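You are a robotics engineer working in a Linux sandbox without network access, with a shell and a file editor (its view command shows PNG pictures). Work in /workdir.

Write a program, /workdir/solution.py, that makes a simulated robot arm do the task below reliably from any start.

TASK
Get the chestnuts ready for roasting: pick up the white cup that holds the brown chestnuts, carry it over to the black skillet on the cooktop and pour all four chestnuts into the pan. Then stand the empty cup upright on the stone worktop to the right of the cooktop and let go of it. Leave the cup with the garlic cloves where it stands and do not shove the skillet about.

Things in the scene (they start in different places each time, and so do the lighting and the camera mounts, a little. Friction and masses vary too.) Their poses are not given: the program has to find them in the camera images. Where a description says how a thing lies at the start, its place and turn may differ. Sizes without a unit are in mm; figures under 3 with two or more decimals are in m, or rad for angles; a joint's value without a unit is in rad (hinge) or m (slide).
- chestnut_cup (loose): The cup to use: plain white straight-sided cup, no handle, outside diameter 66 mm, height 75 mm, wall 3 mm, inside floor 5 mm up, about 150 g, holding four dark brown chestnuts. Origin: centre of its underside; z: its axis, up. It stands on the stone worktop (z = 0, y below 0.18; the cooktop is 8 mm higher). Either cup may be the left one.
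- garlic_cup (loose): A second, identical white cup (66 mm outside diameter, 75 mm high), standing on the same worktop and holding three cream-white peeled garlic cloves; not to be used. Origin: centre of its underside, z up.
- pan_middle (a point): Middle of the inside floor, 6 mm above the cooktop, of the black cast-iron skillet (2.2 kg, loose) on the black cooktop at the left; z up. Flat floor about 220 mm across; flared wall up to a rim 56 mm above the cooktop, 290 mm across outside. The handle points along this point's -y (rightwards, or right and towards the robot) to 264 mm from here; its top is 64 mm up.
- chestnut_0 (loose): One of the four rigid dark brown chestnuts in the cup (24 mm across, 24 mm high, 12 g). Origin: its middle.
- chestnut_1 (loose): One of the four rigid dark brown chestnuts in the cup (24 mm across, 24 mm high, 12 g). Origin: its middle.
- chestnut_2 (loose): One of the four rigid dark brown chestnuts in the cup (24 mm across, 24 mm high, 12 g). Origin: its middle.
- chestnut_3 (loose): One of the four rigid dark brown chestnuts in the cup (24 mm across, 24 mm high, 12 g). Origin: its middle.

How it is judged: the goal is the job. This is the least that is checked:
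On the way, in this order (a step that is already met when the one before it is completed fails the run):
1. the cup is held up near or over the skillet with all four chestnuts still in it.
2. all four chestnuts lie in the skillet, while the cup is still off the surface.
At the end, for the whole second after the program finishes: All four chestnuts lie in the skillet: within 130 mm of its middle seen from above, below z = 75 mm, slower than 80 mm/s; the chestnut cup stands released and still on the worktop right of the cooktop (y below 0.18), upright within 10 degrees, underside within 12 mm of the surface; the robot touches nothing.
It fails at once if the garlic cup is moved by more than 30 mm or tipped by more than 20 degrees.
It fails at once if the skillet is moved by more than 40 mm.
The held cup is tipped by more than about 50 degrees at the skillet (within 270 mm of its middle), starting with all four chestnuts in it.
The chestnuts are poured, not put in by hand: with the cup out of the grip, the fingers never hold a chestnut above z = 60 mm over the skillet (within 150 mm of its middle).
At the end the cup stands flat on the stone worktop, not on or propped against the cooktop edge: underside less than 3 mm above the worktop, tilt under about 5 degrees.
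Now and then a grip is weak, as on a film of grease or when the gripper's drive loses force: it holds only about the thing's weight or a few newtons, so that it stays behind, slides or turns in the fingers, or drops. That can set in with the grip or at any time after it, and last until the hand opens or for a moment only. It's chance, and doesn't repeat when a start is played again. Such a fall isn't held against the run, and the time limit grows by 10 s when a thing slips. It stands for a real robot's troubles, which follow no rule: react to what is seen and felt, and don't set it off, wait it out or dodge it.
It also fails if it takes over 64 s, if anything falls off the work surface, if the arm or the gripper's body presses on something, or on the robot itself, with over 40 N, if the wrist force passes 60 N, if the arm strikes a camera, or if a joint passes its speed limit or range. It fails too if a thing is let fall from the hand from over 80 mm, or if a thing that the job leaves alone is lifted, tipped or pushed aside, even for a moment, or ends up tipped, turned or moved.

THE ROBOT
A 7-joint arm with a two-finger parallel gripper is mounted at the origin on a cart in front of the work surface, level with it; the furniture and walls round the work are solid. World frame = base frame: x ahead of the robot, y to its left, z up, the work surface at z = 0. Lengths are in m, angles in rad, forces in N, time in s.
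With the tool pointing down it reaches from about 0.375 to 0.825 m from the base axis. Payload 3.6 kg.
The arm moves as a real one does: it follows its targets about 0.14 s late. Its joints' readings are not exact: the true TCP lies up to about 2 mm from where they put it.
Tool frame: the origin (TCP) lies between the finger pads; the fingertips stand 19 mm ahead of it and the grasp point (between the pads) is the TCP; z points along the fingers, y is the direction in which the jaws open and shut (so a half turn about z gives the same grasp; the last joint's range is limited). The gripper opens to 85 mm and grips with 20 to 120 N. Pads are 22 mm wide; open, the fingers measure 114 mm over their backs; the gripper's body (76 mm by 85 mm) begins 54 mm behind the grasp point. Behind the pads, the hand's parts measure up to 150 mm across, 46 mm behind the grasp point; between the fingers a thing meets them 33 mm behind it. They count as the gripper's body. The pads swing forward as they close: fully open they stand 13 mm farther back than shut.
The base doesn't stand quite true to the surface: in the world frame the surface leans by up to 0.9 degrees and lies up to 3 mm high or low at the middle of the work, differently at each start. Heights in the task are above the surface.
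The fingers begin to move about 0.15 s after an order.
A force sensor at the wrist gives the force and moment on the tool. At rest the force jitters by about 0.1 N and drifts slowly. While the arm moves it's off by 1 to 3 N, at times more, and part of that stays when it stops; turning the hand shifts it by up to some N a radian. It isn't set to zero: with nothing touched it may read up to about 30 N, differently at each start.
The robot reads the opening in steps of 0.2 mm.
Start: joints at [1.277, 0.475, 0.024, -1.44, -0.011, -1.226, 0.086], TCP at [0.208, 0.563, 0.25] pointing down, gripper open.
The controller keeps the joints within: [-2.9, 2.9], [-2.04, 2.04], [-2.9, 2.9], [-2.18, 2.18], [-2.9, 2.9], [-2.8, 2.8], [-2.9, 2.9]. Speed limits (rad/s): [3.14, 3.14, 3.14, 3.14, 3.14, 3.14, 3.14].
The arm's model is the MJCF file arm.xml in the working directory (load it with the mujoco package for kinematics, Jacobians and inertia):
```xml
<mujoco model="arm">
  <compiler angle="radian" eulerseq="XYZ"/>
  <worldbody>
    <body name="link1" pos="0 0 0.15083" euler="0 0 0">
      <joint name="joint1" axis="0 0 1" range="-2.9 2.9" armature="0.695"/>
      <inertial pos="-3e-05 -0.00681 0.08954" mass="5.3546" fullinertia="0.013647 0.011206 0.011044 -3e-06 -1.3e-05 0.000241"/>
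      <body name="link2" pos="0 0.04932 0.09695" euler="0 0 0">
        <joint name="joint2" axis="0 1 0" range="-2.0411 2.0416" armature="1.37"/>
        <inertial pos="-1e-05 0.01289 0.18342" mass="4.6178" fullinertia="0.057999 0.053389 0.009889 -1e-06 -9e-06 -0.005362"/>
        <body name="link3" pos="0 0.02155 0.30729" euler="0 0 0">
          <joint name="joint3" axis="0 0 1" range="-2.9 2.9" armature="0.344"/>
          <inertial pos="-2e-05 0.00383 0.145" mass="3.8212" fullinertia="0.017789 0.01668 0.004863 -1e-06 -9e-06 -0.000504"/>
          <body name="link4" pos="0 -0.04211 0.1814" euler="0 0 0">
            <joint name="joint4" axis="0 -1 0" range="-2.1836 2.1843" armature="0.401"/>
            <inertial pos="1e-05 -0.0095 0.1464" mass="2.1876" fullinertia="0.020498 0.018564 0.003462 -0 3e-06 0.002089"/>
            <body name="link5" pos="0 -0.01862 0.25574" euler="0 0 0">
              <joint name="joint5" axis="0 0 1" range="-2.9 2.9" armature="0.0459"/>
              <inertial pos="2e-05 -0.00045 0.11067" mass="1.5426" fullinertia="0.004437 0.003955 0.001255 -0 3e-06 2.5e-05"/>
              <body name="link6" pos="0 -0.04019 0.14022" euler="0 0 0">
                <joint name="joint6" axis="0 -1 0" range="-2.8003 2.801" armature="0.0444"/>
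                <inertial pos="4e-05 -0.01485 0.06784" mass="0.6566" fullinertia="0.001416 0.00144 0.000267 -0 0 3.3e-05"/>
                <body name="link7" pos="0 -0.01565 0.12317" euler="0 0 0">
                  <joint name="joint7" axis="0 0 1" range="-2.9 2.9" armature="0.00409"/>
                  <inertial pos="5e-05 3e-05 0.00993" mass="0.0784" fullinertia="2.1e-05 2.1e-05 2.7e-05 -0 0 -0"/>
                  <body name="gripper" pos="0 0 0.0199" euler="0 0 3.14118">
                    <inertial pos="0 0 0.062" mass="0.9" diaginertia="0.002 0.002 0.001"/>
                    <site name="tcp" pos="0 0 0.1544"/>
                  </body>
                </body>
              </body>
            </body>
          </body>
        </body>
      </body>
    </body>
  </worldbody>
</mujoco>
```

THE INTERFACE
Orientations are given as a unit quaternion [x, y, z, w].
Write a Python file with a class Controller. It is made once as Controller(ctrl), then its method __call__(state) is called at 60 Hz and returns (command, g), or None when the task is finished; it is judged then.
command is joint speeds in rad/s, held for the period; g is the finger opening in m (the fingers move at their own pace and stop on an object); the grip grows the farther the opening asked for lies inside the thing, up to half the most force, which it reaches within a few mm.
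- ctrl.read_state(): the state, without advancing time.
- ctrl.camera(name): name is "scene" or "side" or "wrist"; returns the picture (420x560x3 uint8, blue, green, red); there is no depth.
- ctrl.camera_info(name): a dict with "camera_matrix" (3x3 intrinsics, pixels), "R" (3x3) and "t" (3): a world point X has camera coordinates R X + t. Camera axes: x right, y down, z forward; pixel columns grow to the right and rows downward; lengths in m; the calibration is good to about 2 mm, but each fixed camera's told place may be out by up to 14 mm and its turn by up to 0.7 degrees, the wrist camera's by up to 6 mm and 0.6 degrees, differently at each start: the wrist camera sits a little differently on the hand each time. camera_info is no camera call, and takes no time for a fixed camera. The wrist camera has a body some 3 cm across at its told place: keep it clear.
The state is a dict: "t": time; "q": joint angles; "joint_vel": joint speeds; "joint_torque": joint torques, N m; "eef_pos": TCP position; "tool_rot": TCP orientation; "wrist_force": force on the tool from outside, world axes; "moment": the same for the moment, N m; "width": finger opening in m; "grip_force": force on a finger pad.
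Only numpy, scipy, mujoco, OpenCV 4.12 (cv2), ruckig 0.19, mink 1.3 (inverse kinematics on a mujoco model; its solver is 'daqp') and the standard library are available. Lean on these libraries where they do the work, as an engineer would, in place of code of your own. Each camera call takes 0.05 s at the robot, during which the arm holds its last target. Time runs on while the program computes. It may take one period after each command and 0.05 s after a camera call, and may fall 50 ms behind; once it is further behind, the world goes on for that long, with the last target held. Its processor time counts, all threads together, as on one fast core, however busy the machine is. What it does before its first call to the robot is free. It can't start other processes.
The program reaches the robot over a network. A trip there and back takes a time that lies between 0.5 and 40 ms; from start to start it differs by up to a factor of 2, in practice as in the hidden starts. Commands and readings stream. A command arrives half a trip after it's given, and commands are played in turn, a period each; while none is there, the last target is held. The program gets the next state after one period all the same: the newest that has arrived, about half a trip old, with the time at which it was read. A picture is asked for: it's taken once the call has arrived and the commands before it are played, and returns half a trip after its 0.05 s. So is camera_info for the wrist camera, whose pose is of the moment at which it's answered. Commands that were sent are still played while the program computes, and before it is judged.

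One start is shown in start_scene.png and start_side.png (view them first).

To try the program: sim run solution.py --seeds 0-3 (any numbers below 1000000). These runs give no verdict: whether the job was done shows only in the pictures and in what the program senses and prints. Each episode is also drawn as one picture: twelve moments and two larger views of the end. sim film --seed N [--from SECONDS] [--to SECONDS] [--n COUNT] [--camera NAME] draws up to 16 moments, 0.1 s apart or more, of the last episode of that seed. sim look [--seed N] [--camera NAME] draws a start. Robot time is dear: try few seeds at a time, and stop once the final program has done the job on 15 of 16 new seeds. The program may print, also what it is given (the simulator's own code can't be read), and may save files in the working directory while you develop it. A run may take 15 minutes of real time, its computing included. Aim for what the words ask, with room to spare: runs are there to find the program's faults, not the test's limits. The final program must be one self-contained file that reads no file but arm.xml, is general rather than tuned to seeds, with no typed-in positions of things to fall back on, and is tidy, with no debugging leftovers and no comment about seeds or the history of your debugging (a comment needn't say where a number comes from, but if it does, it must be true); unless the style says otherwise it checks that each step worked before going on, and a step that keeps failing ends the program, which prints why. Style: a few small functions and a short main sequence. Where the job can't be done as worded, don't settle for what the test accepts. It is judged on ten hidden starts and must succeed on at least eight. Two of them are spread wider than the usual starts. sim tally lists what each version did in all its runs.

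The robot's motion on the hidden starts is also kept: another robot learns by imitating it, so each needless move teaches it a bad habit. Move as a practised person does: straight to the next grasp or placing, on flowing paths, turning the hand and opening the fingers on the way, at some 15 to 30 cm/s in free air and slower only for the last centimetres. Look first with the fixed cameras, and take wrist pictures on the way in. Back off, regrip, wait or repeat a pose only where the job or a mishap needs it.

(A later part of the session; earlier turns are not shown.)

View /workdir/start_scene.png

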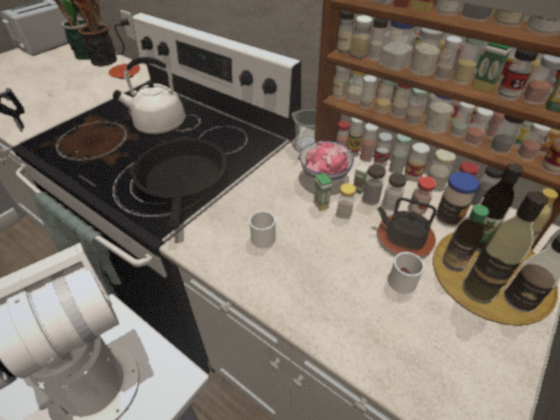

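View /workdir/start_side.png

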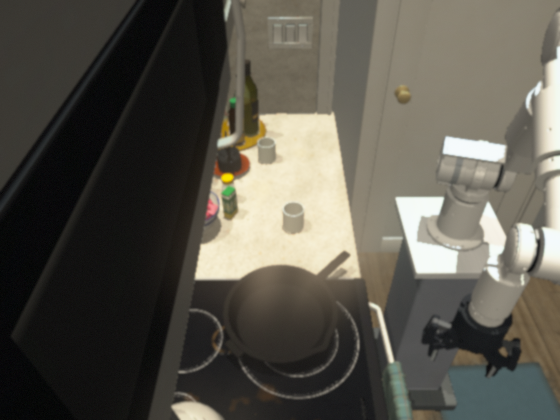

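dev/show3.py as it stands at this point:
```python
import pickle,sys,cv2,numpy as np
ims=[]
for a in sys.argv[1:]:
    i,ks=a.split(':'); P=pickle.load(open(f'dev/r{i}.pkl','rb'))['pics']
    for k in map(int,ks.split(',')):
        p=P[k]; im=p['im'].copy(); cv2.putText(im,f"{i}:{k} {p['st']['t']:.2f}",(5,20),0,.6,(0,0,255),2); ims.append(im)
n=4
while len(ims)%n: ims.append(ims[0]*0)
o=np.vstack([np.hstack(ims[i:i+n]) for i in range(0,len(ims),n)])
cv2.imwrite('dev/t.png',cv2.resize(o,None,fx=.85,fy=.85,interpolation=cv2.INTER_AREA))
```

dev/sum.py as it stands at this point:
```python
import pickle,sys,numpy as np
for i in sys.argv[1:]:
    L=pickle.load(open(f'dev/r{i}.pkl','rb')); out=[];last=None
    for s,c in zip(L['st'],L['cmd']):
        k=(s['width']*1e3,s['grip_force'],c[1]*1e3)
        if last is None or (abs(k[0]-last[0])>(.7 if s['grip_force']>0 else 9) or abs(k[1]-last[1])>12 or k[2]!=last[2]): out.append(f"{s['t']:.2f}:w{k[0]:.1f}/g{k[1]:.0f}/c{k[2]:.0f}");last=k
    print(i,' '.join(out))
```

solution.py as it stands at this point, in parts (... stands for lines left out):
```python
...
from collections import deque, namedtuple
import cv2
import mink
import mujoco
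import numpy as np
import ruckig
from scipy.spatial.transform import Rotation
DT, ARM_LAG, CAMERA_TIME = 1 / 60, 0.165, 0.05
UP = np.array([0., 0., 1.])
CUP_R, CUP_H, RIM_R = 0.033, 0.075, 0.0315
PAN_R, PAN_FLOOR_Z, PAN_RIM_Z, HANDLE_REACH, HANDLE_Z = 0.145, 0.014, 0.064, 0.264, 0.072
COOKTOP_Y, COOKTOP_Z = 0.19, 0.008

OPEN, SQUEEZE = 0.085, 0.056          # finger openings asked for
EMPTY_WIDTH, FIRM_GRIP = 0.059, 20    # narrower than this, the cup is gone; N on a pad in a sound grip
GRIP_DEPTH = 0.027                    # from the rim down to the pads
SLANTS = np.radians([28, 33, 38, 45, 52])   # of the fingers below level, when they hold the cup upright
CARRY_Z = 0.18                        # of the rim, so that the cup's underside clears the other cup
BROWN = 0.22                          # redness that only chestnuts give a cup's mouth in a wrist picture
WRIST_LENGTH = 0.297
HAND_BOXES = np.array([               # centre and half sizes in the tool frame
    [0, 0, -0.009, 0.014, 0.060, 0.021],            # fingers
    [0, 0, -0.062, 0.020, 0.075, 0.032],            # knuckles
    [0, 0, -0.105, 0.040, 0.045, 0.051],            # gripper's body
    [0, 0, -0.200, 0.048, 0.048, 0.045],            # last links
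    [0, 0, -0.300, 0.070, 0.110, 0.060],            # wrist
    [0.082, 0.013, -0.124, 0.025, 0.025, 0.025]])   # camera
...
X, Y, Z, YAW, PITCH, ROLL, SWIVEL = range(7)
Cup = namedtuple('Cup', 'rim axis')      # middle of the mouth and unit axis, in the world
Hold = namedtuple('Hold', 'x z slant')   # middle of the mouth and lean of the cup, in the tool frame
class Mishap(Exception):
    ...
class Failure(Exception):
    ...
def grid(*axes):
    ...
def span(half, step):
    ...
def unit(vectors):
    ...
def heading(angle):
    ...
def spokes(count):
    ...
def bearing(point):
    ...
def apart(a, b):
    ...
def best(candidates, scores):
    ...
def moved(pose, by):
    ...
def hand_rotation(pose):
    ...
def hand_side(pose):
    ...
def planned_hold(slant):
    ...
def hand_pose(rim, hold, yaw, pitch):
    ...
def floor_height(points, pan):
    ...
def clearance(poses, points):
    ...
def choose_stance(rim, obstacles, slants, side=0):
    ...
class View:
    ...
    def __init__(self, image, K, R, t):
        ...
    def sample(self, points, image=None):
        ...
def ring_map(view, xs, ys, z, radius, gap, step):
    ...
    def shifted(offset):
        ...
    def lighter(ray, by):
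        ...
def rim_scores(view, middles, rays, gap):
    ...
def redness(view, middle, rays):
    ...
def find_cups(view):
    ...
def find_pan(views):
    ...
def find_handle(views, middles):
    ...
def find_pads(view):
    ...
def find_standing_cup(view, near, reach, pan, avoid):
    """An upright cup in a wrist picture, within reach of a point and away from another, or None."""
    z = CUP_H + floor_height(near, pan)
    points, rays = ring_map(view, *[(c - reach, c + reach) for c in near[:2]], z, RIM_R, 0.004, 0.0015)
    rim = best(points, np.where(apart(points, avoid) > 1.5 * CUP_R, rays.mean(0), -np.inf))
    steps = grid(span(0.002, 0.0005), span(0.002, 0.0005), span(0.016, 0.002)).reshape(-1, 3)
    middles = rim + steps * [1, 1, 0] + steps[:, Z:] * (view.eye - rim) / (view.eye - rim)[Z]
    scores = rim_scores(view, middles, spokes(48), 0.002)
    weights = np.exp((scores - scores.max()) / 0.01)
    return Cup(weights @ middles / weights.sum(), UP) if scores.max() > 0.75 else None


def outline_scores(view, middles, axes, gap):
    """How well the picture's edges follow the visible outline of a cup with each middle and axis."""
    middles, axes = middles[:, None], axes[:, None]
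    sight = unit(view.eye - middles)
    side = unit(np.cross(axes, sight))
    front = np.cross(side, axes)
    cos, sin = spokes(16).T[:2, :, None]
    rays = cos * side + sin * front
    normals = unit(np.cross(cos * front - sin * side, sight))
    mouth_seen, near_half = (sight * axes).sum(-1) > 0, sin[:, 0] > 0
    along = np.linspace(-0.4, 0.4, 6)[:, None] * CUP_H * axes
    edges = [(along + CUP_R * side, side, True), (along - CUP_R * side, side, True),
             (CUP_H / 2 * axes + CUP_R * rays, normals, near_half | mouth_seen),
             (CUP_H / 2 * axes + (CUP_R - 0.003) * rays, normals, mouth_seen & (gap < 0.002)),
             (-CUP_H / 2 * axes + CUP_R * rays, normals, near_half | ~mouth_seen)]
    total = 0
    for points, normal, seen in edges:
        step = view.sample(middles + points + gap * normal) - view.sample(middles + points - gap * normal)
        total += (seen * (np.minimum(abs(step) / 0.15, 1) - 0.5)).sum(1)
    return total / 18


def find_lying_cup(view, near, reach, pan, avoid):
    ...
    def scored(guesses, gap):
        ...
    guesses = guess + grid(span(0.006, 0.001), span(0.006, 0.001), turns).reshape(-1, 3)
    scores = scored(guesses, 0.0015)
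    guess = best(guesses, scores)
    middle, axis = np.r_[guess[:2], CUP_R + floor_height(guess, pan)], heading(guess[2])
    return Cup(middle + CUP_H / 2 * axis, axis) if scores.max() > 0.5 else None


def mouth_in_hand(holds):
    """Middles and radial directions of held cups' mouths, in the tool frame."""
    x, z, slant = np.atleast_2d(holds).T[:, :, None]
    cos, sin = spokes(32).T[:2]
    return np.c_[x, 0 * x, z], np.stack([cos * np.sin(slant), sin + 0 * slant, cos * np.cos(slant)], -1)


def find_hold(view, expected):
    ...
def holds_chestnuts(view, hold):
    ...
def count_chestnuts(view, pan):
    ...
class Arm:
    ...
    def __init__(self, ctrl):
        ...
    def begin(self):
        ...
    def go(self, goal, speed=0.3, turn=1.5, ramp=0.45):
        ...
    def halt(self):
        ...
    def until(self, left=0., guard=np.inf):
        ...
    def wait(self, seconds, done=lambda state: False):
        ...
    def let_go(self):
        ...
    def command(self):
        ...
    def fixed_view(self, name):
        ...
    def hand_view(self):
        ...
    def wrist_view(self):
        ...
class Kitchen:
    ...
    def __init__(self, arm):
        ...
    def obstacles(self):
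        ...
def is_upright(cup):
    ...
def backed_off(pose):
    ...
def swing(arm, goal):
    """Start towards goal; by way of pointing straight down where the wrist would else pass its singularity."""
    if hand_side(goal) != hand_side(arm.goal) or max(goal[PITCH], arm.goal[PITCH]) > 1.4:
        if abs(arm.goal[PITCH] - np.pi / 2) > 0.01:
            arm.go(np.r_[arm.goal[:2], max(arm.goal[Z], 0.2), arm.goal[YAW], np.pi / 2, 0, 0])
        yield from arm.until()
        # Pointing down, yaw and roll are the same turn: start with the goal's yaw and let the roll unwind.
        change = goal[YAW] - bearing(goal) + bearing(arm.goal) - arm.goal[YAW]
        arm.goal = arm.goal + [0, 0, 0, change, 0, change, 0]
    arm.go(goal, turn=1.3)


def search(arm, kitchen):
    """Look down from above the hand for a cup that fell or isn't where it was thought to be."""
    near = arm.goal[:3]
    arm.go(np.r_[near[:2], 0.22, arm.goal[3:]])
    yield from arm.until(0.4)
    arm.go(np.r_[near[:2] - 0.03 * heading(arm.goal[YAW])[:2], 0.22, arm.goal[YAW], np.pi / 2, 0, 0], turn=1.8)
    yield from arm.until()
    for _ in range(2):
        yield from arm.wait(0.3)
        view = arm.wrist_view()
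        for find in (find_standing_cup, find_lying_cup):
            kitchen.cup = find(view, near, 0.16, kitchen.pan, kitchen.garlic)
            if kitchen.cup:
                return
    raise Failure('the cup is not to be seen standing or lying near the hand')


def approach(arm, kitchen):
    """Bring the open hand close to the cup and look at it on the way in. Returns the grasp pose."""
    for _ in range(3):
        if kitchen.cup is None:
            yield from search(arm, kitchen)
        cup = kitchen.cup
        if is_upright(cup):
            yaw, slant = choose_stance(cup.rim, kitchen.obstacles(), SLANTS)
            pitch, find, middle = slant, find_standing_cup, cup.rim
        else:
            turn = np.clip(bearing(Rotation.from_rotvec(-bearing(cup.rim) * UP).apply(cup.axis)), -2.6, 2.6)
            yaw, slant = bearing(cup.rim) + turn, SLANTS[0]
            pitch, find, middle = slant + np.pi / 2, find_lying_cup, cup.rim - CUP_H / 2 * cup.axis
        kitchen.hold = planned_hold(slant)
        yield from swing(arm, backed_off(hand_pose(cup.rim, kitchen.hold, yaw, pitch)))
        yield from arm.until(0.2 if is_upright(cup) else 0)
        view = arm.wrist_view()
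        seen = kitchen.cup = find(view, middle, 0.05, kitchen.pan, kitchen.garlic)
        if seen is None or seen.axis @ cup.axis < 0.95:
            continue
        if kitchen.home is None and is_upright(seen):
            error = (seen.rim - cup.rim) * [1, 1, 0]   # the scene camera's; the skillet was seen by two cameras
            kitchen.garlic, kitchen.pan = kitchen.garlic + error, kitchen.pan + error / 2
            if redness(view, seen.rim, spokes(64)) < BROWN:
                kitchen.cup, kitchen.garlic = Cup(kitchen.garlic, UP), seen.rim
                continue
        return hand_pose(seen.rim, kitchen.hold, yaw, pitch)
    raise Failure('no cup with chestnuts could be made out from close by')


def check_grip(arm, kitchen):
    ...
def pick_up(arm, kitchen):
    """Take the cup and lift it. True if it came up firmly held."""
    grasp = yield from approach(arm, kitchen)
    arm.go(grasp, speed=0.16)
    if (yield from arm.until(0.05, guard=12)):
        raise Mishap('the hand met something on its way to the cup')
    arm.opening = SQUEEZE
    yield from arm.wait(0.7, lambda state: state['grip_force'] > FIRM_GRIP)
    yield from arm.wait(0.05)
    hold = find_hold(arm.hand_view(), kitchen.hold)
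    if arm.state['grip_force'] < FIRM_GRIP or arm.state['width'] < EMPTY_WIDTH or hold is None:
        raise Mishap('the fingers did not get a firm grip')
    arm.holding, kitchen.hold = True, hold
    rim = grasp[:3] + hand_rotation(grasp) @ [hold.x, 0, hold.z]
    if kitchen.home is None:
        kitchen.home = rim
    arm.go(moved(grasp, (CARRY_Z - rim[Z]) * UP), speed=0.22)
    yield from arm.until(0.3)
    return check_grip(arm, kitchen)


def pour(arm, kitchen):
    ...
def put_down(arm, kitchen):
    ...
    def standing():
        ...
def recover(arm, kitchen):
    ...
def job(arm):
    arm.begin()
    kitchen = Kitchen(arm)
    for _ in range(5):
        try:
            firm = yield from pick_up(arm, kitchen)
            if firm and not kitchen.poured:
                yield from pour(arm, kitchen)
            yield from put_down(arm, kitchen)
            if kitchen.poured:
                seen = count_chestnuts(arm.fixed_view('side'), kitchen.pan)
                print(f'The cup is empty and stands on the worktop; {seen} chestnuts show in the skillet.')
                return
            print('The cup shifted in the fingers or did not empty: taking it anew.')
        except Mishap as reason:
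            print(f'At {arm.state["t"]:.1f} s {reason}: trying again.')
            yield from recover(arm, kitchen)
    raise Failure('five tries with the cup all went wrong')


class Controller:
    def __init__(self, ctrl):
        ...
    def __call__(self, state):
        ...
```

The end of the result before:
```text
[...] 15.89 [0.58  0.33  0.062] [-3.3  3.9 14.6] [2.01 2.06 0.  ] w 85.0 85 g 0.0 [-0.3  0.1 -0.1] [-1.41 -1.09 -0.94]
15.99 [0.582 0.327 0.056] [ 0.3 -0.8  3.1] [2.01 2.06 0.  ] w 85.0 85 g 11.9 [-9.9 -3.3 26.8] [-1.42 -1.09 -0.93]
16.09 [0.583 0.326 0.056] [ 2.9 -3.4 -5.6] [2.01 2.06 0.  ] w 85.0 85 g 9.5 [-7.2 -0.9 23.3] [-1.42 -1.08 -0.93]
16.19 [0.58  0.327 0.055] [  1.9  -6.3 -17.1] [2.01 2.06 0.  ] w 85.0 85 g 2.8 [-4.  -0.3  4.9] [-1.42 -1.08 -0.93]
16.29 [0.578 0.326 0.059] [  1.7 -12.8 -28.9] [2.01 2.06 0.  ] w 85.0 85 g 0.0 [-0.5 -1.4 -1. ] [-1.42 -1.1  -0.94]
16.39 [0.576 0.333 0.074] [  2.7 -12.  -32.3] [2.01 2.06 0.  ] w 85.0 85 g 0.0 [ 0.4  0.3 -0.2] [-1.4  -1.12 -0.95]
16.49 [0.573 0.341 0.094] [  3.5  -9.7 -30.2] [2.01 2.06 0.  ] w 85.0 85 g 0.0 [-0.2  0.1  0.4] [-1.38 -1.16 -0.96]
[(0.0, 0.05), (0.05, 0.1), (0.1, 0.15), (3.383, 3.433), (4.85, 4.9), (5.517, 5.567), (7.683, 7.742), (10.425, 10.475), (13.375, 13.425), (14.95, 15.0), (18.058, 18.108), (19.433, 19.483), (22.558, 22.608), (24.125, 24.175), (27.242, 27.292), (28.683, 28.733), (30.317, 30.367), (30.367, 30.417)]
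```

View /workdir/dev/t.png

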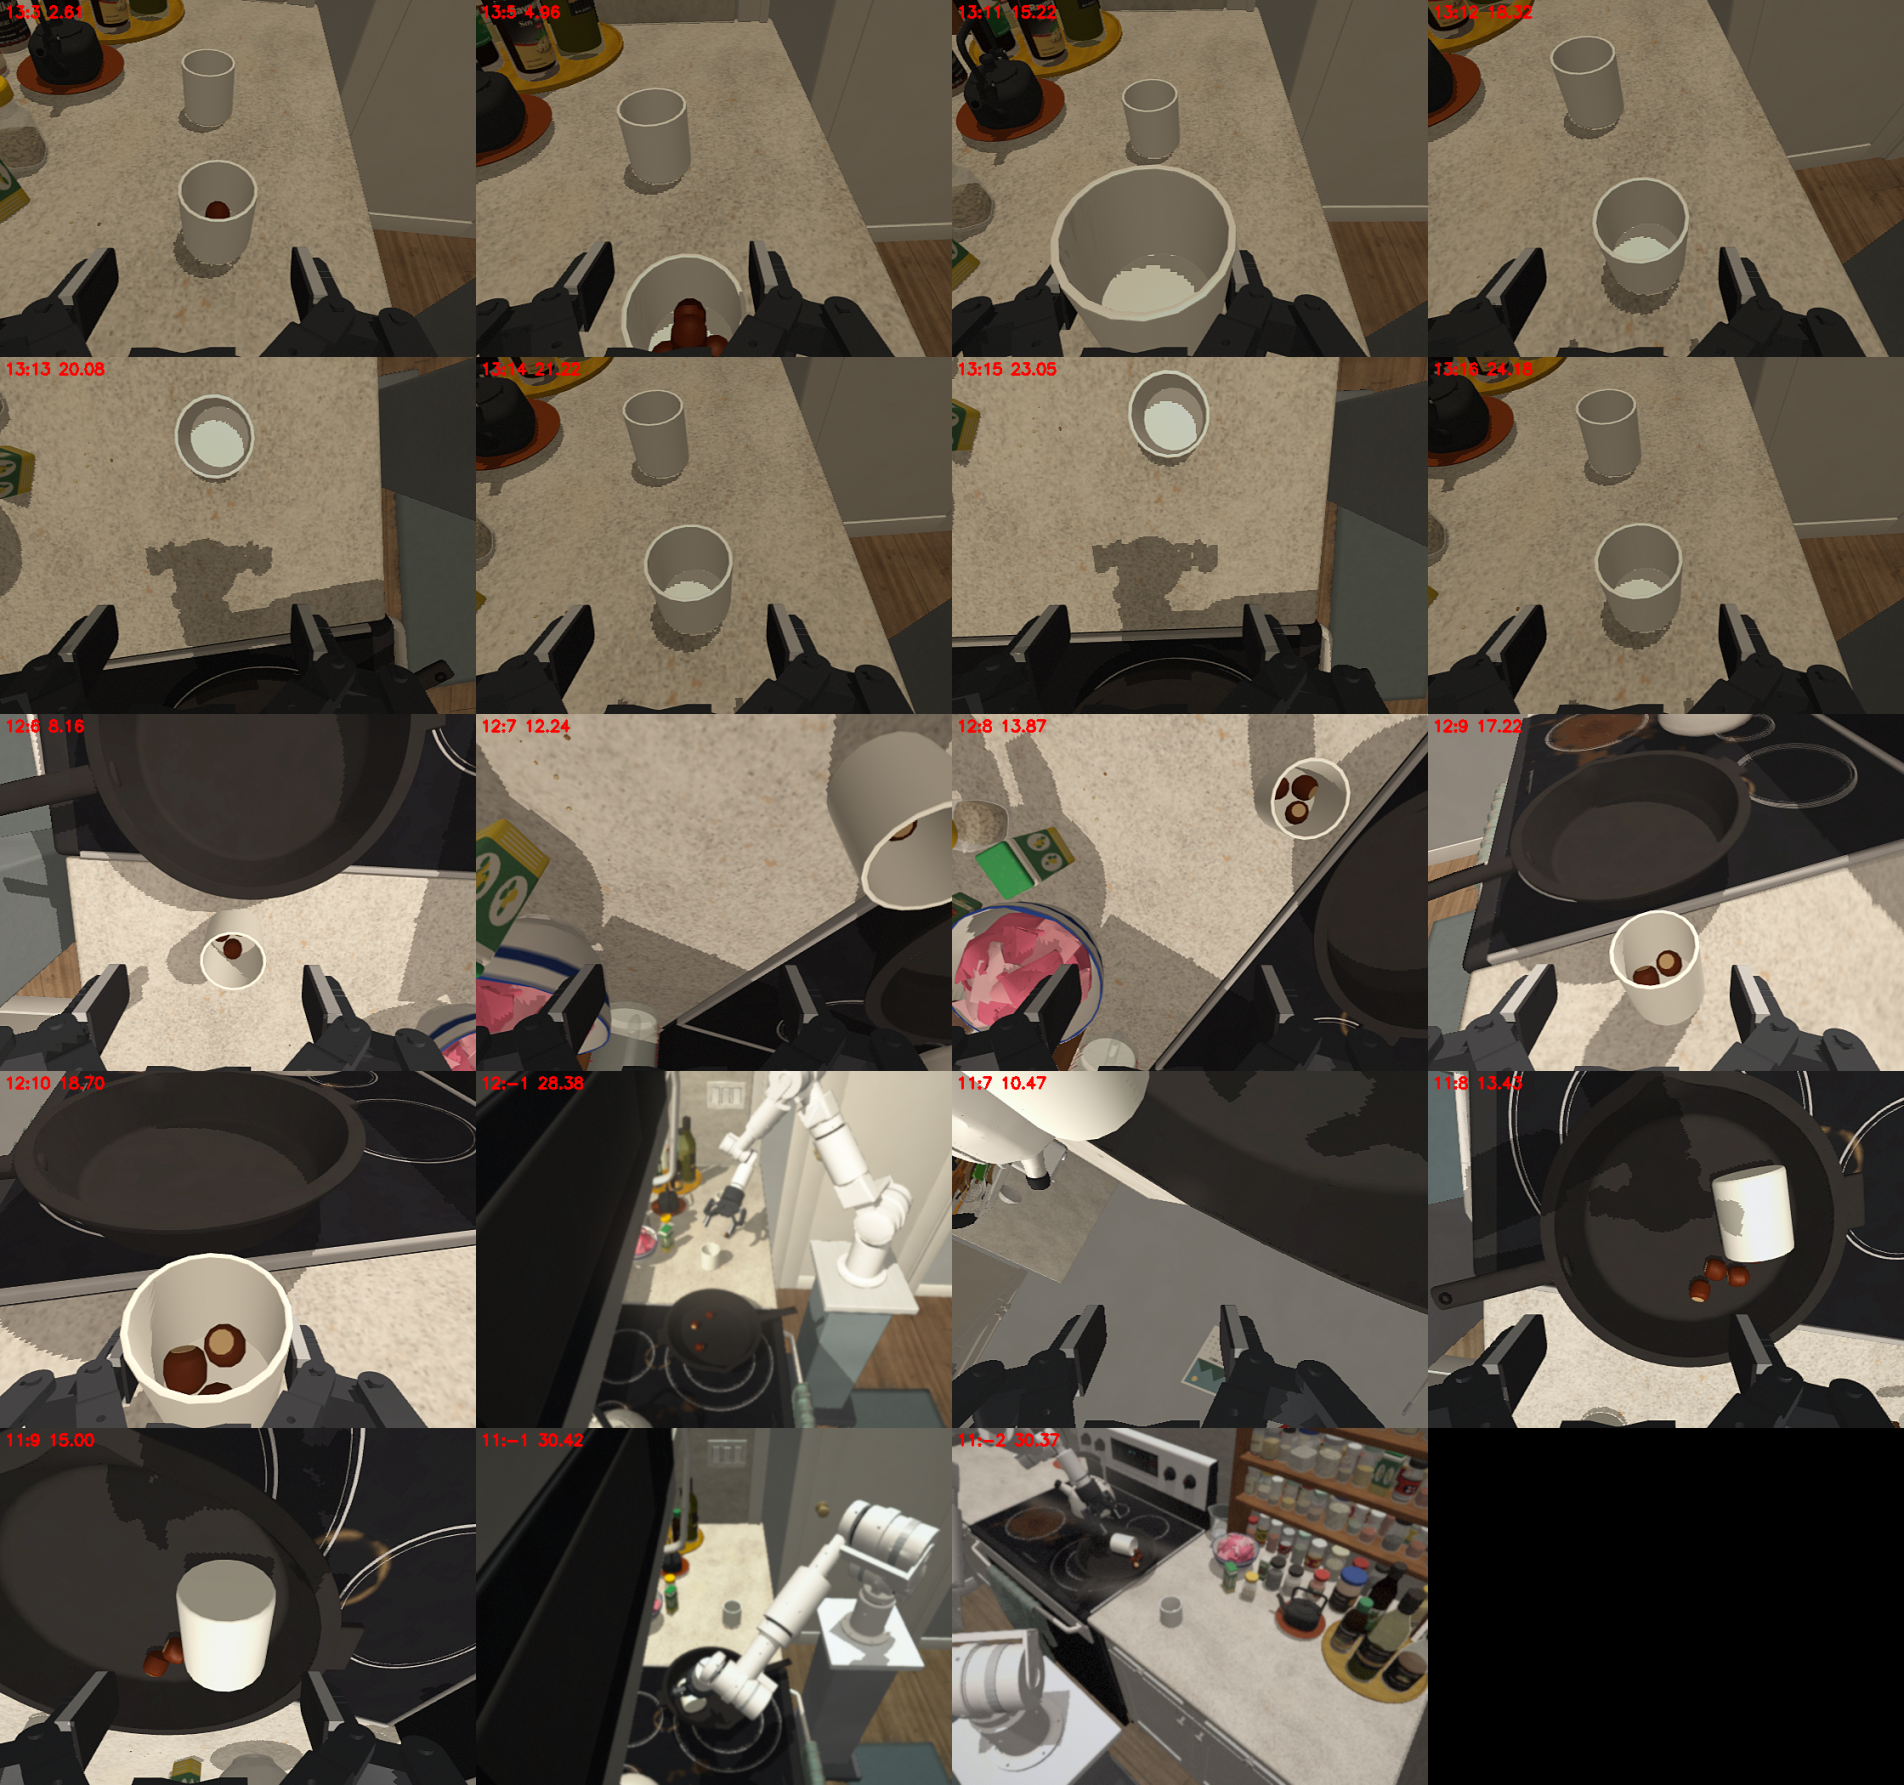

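```bash
cd /workdir; cat > dev/t10.py <<'E'
import sys,pickle,time; sys.path.insert(0,'.')
from solution import *
np.set_printoptions(precision=4,suppress=True,linewidth=200)
def wv(i,k):
    p=pickle.load(open(f'dev/r{i}.pkl','rb'))['pics'][k];m=p['mount']
    K,R0,t=(m['camera_matrix'],m['R'],m['t']) if isinstance(m,dict) else m
    s=p['before'];R=R0@Rotation.from_quat(s['tool_rot']).as_matrix().T
    return View(p['im'],K,R,t-R@s['eef_pos']),s['eef_pos']
if __name__=='__main__':
  ims=[]
  for i,k,near in((13,3,(.47,-.08)),(13,12,(.47,-.08)),(13,14,(.47,-.07)),(13,15,(.47,-.07)),(12,6,(.5,.1)),(12,8,(.5,.1)),(12,3,(.53,0)),(4,3,(.435,0))):
    V,_=wv(i,k);near=np.r_[near,.075]
    points, rays = ring_map(V, *[(c - .1, c + .1) for c in near[:2]], .075, RIM_R, 0.004, 0.0015)
    rim=best(points,rays.mean(0))
    steps = grid(span(0.005, 0.0005), span(0.005, 0.0005), span(0.024, 0.002)).reshape(-1, 3)
    M = rim + steps * [1, 1, 0] + steps[:, Z:] * (V.eye - rim) / (V.eye - rim)[Z]
    sc=rim_scores(V,M,spokes(48),.002);print(i,k,rim,rays.mean(0).max(),best(steps,sc),sc.max())
    c=best(M,sc);im=V.sample(c+grid(-span(.05,.00025),-span(.05,.00025),[0])[:,:,0],V.image).copy()
    cv2.circle(im,(200,200),126,(0,0,255),1);ims.append(im)
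  cv2.imwrite('dev/t.png',np.vstack([np.hstack(ims[:4]),np.hstack(ims[4:])]))
E
python dev/t10.py; sim film --seed 11 --from 27 --to 29 --n 1 --camera side
```

View /workdir/dev/t.png

View /workdir/pics/film_26_11.png

```text
13 3 [ 0.469  -0.0675  0.075 ] 0.542634 [-0.     -0.0005 -0.01  ] 1.0
13 12 [ 0.4645 -0.1425  0.075 ] 0.43544635 [ 0.0025 -0.0005  0.016 ] 0.3904456
13 14 [ 0.4705 -0.071   0.075 ] 0.42017093 [-0.0005 -0.     -0.008 ] 0.9427252
13 15 [ 0.4705 -0.065   0.075 ] 0.8264809 [-0.   -0.   -0.01] 1.0
12 6 [0.505 0.099 0.075] 0.99111456 [-0.    -0.    -0.006] 1.0
12 8 [0.5035 0.099  0.075 ] 1.0 [-0.    -0.001 -0.004] 1.0
12 3 [ 0.526 -0.007  0.075] 0.828416 [ 0.002 -0.002 -0.006] 0.83861023
4 3 [0.4355 0.002  0.075 ] 0.922055 [-0.001 -0.    -0.002] 0.9974275
picture: /workdir/pics/part_1_11.png
```

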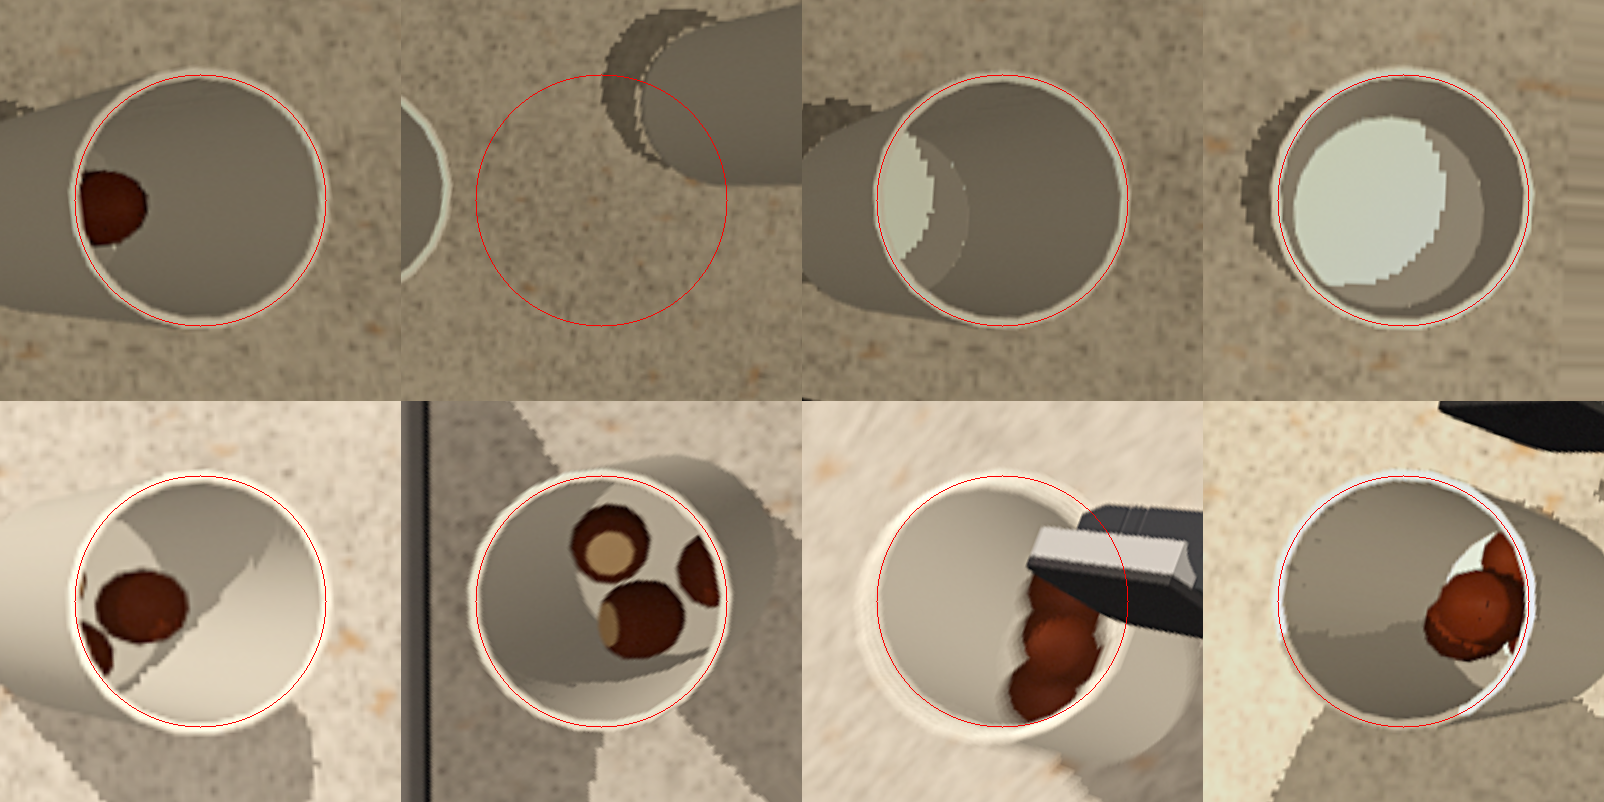

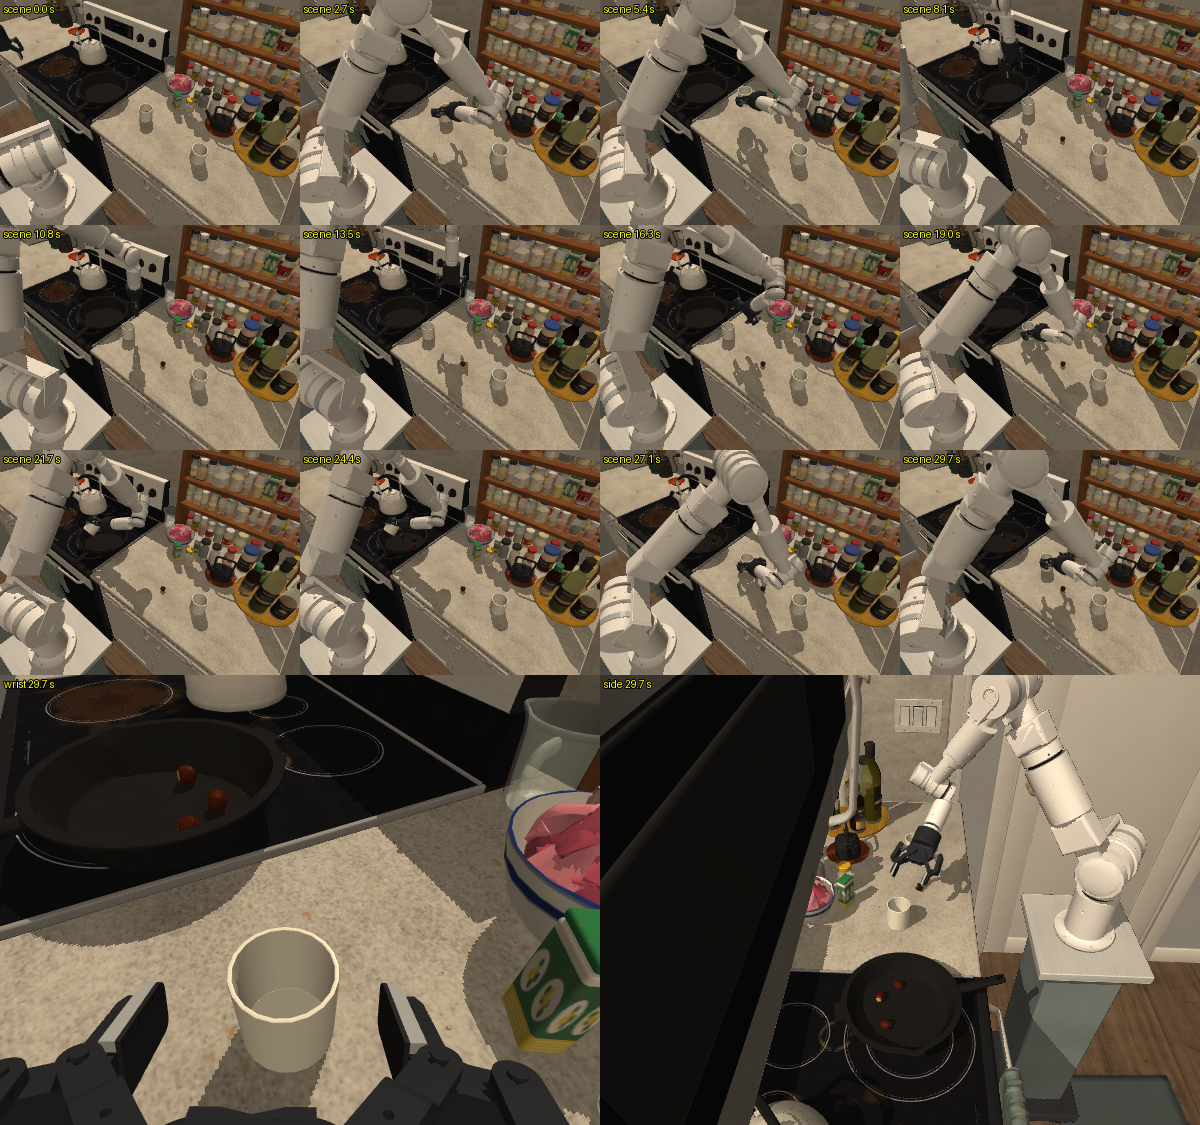

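```bash
cd /workdir; cat solution.py > dev/up.py; cat >> dev/up.py <<'E'
def job(arm):
    arm.begin()
    for g in ([.3,.3,.3,-.7,-.0,0,-.3],[.4,.2,.45,-.3,-.5,0,-.3],[.4,.42,.45,-.3,-.5,0,-.3]):
        g=np.array(g)
        if g[YAW]==-.7:
            g[:3]=.36,.42,.3; yield from swing(arm,g)
        else:
            g[:2]+=[-.02,.2]; g[YAW]=-.35; arm.go(g)
        yield from arm.until(); yield from arm.wait(.4); arm.wrist_view()
E
cat dev/log.py >> dev/up.py; sim run dev/up.py --seeds 0; python dev/show3.py 14:1,2,3,-1
```

View /workdir/dev/t.png

```text
seed 0: ran (6.63 s)
  peaks (forces smoothed over 0.04 s; joint_speed as a share of its limit): {'wrist_N': 1.78, 'joint_speed': 0.71}
  printed:
    log 14
seed 0 drawn, picture: /workdir/pics/film_27_0.png
1 run
```

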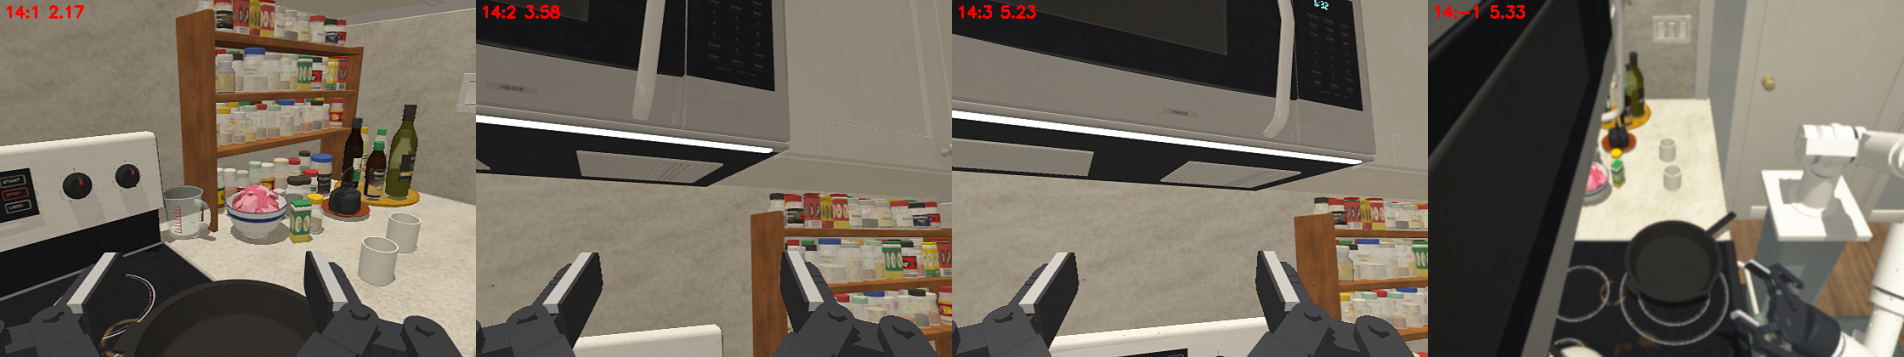

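```bash
cd /workdir; cat > dev/t11.py <<'E'
from t10 import *
A,B=wv(14,2)[0],wv(14,3)[0]
for a,b in(((790-476,152),(1375-952,162)),((641-476,118),(1272-952,134))):
    p=cv2.triangulatePoints(*[V.K@np.c_[V.R,V.t] for V in(A,B)],np.array(a)/.85,np.array(b)/.85);print((p[:3]/p[3]).T)
E
python dev/t11.py
```

```text
[[0.6249 0.1754 0.5934]]
[[0.6072 0.3973 0.6111]]
```

```bash
cd /workdir; python - <<'E'
s=open('solution.py').read()
def rep(a,b):
    global s
    assert a in s,a
    s=s.replace(a,b)
def between(a,b,new):
    global s
    i=s.index(a);j=s.index(b,i);s=s[:i]+new+s[j:]
between("    z = CUP_H + floor_height(near, pan)","    scores = rim_scores(view, middles, spokes(48)",'''    maps = [ring_map(view, *[(c - reach, c + reach) for c in near[:2]], z, RIM_R, 0.004, 0.0015)
            for z in CUP_H + np.arange(-0.009, 0.007 + (PAN_FLOOR_Z if apart(near, pan) < PAN_R + reach else 0) + 0.003, 0.009)]
    points, scores = np.array([points for points, _ in maps]), np.array([rays.mean(0) for _, rays in maps])
    rim = best(points, np.where(apart(points, avoid) > 1.5 * CUP_R, scores, -np.inf))
    steps = grid(span(0.002, 0.0005), span(0.002, 0.0005), span(0.008, 0.002)).reshape(-1, 3)
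    middles = rim + steps * [1, 1, 0] + steps[:, Z:] * (view.eye - rim) / (view.eye - rim)[Z]
''')
rep('''    maps = [ring_map(view, *[(c - reach, c + reach) for c in near[:2]], z, RIM_R, 0.004, 0.0015)
            for z in CUP_H + np.arange(-0.009, 0.007 + (PAN_FLOOR_Z if apart(near, pan) < PAN_R + reach else 0) + 0.003, 0.009)]
''','''    floors = [-0.009, 0, 0.009] + [0.018] * int(apart(near, pan) < PAN_R + reach)
    xs, ys = ((c - reach, c + reach) for c in near[:2])
    maps = [ring_map(view, xs, ys, CUP_H + floor, RIM_R, 0.004, 0.0015) for floor in floors]
''')
rep("if scores.max() > 0.75 else None","if scores.max() > 0.65 else None")
between("def outline_scores","def mouth_in_hand",'''def cup_frame(view, middles, axes):
    """For cups seen from the side: the axis towards the end in sight, the direction across, and radial ones."""
    sight = unit(view.eye - middles)
    axes = axes * np.sign((sight * axes).sum(-1, keepdims=True))
    across = unit(np.cross(axes, sight))
    cos, sin = spokes(16).T[:2, :, None]
    return axes, across, cos * across + sin * np.cross(across, axes)


def outline_scores(view, middles, axes, gap):
    """How well the picture's edges follow the outline of a cup with each middle and axis."""
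    middles = middles[:, None]
    axes, across, rays = cup_frame(view, middles, axes[:, None])
    normals = unit(np.cross(np.cross(axes, rays), view.eye - middles))
    along = np.linspace(-0.4, 0.4, 6)[:, None] * CUP_H * axes
    edges = [(along + CUP_R * across, across), (along - CUP_R * across, across),
             (CUP_H / 2 * axes + CUP_R * rays, normals), (-CUP_H / 2 * axes + CUP_R * rays[:, :9], normals[:, :9])]
    steps = np.hstack([view.sample(middles + points + gap * normal) - view.sample(middles + points - gap * normal)
                       for points, normal in edges])
    return np.minimum(abs(steps) / 0.2, 1).mean(1)


def find_lying_cup(view, near, reach, pan, avoid):
    """A cup on its side in a wrist picture, within reach of a point and away from another, or None."""
    guess = np.r_[near[:2], floor_height(near, pan), 0]
    for half, step, rise, turn, turn_step in ((reach, 0.006, 0, np.pi / 2, 0.2), (0.006, 0.0015, 0.016, 0.2, 0.05)):
        guesses = guess + grid(span(half, step), span(half, step), span(rise, 0.004), span(turn, turn_step)).reshape(-1, 4)
        if not rise:
            guesses[:, Z] = CUP_R + floor_height(guesses, pan)
        scores = outline_scores(view, guesses[:, :3], heading(guesses[:, 3]), 0.0015 if rise else 0.004)
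        guess = best(guesses, scores - (apart(guesses, avoid) < 2 * CUP_R))
    if scores.max() < 0.8:
        return None
    # The end in sight is the mouth if it has a rim, and the base if it is plain.
    axis, _, rays = cup_frame(view, guess[:3], heading(guess[3]))
    rim, inside = view.sample(guess[:3] + CUP_H / 2 * axis + np.array([0.031, 0.025])[:, None, None] * rays)
    axis = axis if np.median(abs(rim - inside)) > 0.03 else -axis
    return Cup(guess[:3] + CUP_H / 2 * axis, axis)


''')
rep("max(arm.goal[Z], 0.2), arm.goal[YAW]","LOOK_Z, arm.goal[YAW]")
rep("BROWN = 0.22","LOOK_Z = 0.19                         # of the TCP pointing down, so that the wrist stays under the microwave\nBROWN = 0.22")
between("    near = arm.goal[:3]\n","    raise Failure('the cup is not to be seen",'''    lost = arm.goal
    arm.go(moved(lost, (LOOK_Z - lost[Z]) * UP))
    yield from arm.until(0.4)
    for ahead in (0, 0.09, -0.09):
        near = lost[:3] + ahead * heading(lost[YAW])
        arm.go(np.r_[min(near[X], 0.6), near[Y], LOOK_Z, lost[YAW], np.pi / 2, 0, 0], turn=1.8)
        yield from arm.until()
        yield from arm.wait(0.2)
        view = arm.wrist_view()
        for find in (find_standing_cup, find_lying_cup):
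            kitchen.cup = find(view, near, 0.15, kitchen.pan, kitchen.garlic)
            if kitchen.cup:
                return
''')
rep("arm.until(0.2 if is_upright(cup) else 0)","arm.until(0.08)")
rep('''    arm.go(grasp, speed=0.16)
    if (yield from arm.until(0.05, guard=12)):
        raise Mishap('the hand met something on its way to the cup')
''','''    arm.go(grasp, speed=0.16 if is_upright(kitchen.cup) else 0.06)
    if (yield from arm.until(0.05, guard=10)):
        if np.linalg.norm(arm.goal[:3] - grasp[:3]) > 0.013:
            raise Mishap('the hand met something on its way to the cup')
        grasp = arm.goal
''')
rep('''        return hand_pose(seen.rim, kitchen.hold, yaw, pitch)
''','''        grasp = hand_pose(seen.rim, kitchen.hold, yaw, pitch)
        if is_upright(seen):
            return grasp
        inwards = unit(np.cross(UP, seen.axis) * (np.cross(UP, seen.axis) @ (kitchen.pan - seen.rim)))
        return moved(grasp, 0.004 * (inwards + UP))   # a fallen cup tends to lie against the skillet's wall
''')
rep('''                seen = count_chestnuts(arm.fixed_view('side'), kitchen.pan)
                print(f'The cup is empty and stands on the worktop; {seen} chestnuts show in the skillet.')
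                return
''','''                seen = count_chestnuts(arm.fixed_view('side'), kitchen.pan)
                if seen < 4:
                    raise Failure(f'the cup is empty and put down, but only {seen} chestnuts show in the skillet')
                print('The chestnuts are in the skillet and the cup stands on the worktop.')
                return
''')
open('solution.py','w').write(s)
E
cat > dev/t12.py <<'E'
from t10 import *
import solution as S
pan=np.array([.52,.3,.064]);far=np.array([0,0,0.])
for i,k,near in((13,3,(.47,-.08)),(13,12,(.47,-.08)),(13,14,(.47,-.07)),(13,15,(.47,-.07)),(12,6,(.5,.15)),(12,8,(.5,.1)),(12,3,(.53,0)),(4,3,(.435,0)),(11,8,(.53,.3)),(11,9,(.55,.3))):
    V,_=wv(i,k);t=time.time();c=find_standing_cup(V,np.r_[near,0],.05 if k!=6 else .15,pan,far);print(i,k,c and c.rim,round(time.time()-t,3))
o=S.outline_scores
def f(*a): r=o(*a);print(round(float(r.max()),2),end=' ');return r
S.outline_scores=f
for i,k,near in [(12,6,(.5,.15)),(12,8,(.55,.1)),(13,13,(.47,-.07))]+[(11,k,(.55,.3)) for k in range(8,16)]:
    V,_=wv(i,k);t=time.time();c=find_lying_cup(V,np.r_[near,0],.15 if k%2==0 else .05,pan,far);print(i,k,c,round(time.time()-t,3))
E
OMP_NUM_THREADS=1 python dev/t12.py
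```

```text
13 3 [ 0.4703 -0.0778  0.0624] 0.038
13 12 [ 0.4706 -0.0767  0.0635] 0.026
13 14 [ 0.471  -0.0768  0.0643] 0.023
13 15 [ 0.4715 -0.0652  0.0653] 0.02
12 6 [0.5051 0.0964 0.0702] 0.096
12 8 [0.5028 0.1002 0.0696] 0.03
12 3 [ 0.53   -0.0057  0.068 ] 0.024
4 3 [0.4351 0.0039 0.0719] 0.027
11 8 None 0.03
11 9 None 0.031
0.69 0.68 12 6 None 0.839
0.8 0.74 12 8 None 0.689
0.72 0.62 13 13 None 0.148
0.99 0.97 11 8 Cup(rim=array([0.5699, 0.348 , 0.043 ]), axis=array([-0.3894,  0.9211,  0.    ])) 0.669
1.0 0.94 11 9 Cup(rim=array([0.5724, 0.3475, 0.043 ]), axis=array([-0.3894,  0.9211,  0.    ])) 0.149
0.97 1.0 11 10 Cup(rim=array([0.5729, 0.348 , 0.039 ]), axis=array([-0.3894,  0.9211,  0.    ])) 0.904
1.0 0.92 11 11 Cup(rim=array([0.5756, 0.3482, 0.043 ]), axis=array([-0.3429,  0.9394,  0.    ])) 0.137
0.94 0.97 11 12 Cup(rim=array([0.5744, 0.348 , 0.039 ]), axis=array([-0.3894,  0.9211,  0.    ])) 0.678
1.0 0.97 11 13 Cup(rim=array([0.5771, 0.3482, 0.043 ]), axis=array([-0.3429,  0.9394,  0.    ])) 0.133
0.95 0.99 11 14 Cup(rim=array([0.5776, 0.3487, 0.039 ]), axis=array([-0.3429,  0.9394,  0.    ])) 0.65
1.0 0.97 11 15 Cup(rim=array([0.5786, 0.3482, 0.043 ]), axis=array([-0.3429,  0.9394,  0.    ])) 0.131
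```

```bash
cd /workdir; cat > dev/t13.py <<'E'
from t10 import *
pan=np.array([.52,.3,.064]);far=np.array([0,0,0.]);ims=[]
for a in sys.argv[1:]:
    i,k,x,y,r=a.split(',')
    V,_=wv(int(i),int(k));c=find_lying_cup(V,np.r_[float(x),float(y),0],float(r),pan,far);im=V.image.copy();print(c)
    if c:
      ax,_,rays=cup_frame(V,c.rim-CUP_H/2*c.axis,c.axis)
      print(V.sample(c.rim-CUP_H/2*c.axis+CUP_H/2*ax+np.array([0.031,.029, 0.025])[:, None, None] * rays).round(2))
      for e,col in((0,(0,0,255)),(-CUP_H,(255,0,0))):
        u=(c.rim+e*c.axis+CUP_R*rays)@(V.K@V.R).T+V.K@V.t
        for p in u[:,:2]/u[:,2:]: cv2.circle(im,tuple(p.round().astype(int)),1,col,-1)
    ims.append(im)
cv2.imwrite('dev/t.png',cv2.resize(np.hstack(ims),None,fx=1.6,fy=1.6))
E
python dev/t13.py 11,8,.55,.3,.15 11,9,.55,.3,.05
```

View /workdir/dev/t.png

```text
Cup(rim=array([0.5699, 0.348 , 0.043 ]), axis=array([-0.3894,  0.9211,  0.    ]))
[[4.91 5.34 5.49 5.53 5.52 5.44 5.29 4.99 3.87 4.45 4.67 4.73 4.74 4.78 4.88 4.94]
 [4.86 5.06 5.38 5.51 5.49 5.43 5.26 4.99 4.9  4.96 4.99 4.84 4.82 4.96 4.94 4.91]
 [4.89 4.84 4.91 5.11 5.19 5.31 4.88 4.84 4.89 4.92 4.93 4.93 4.93 4.91 4.91 4.89]]
Cup(rim=array([0.5724, 0.3475, 0.043 ]), axis=array([-0.3894,  0.9211,  0.    ]))
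[[5.01 5.02 5.01 5.05 5.18 5.21 5.14 5.11 4.99 4.42 3.81 3.65 3.49 3.64 3.76 4.81]
 [5.   5.   5.   5.01 5.   5.   5.   5.   5.   5.   5.03 5.08 5.08 5.03 5.01 5.  ]
 [5.   5.   5.   5.   5.   5.   5.   5.   5.   5.   5.   5.   4.99 5.   5.   5.  ]]
```

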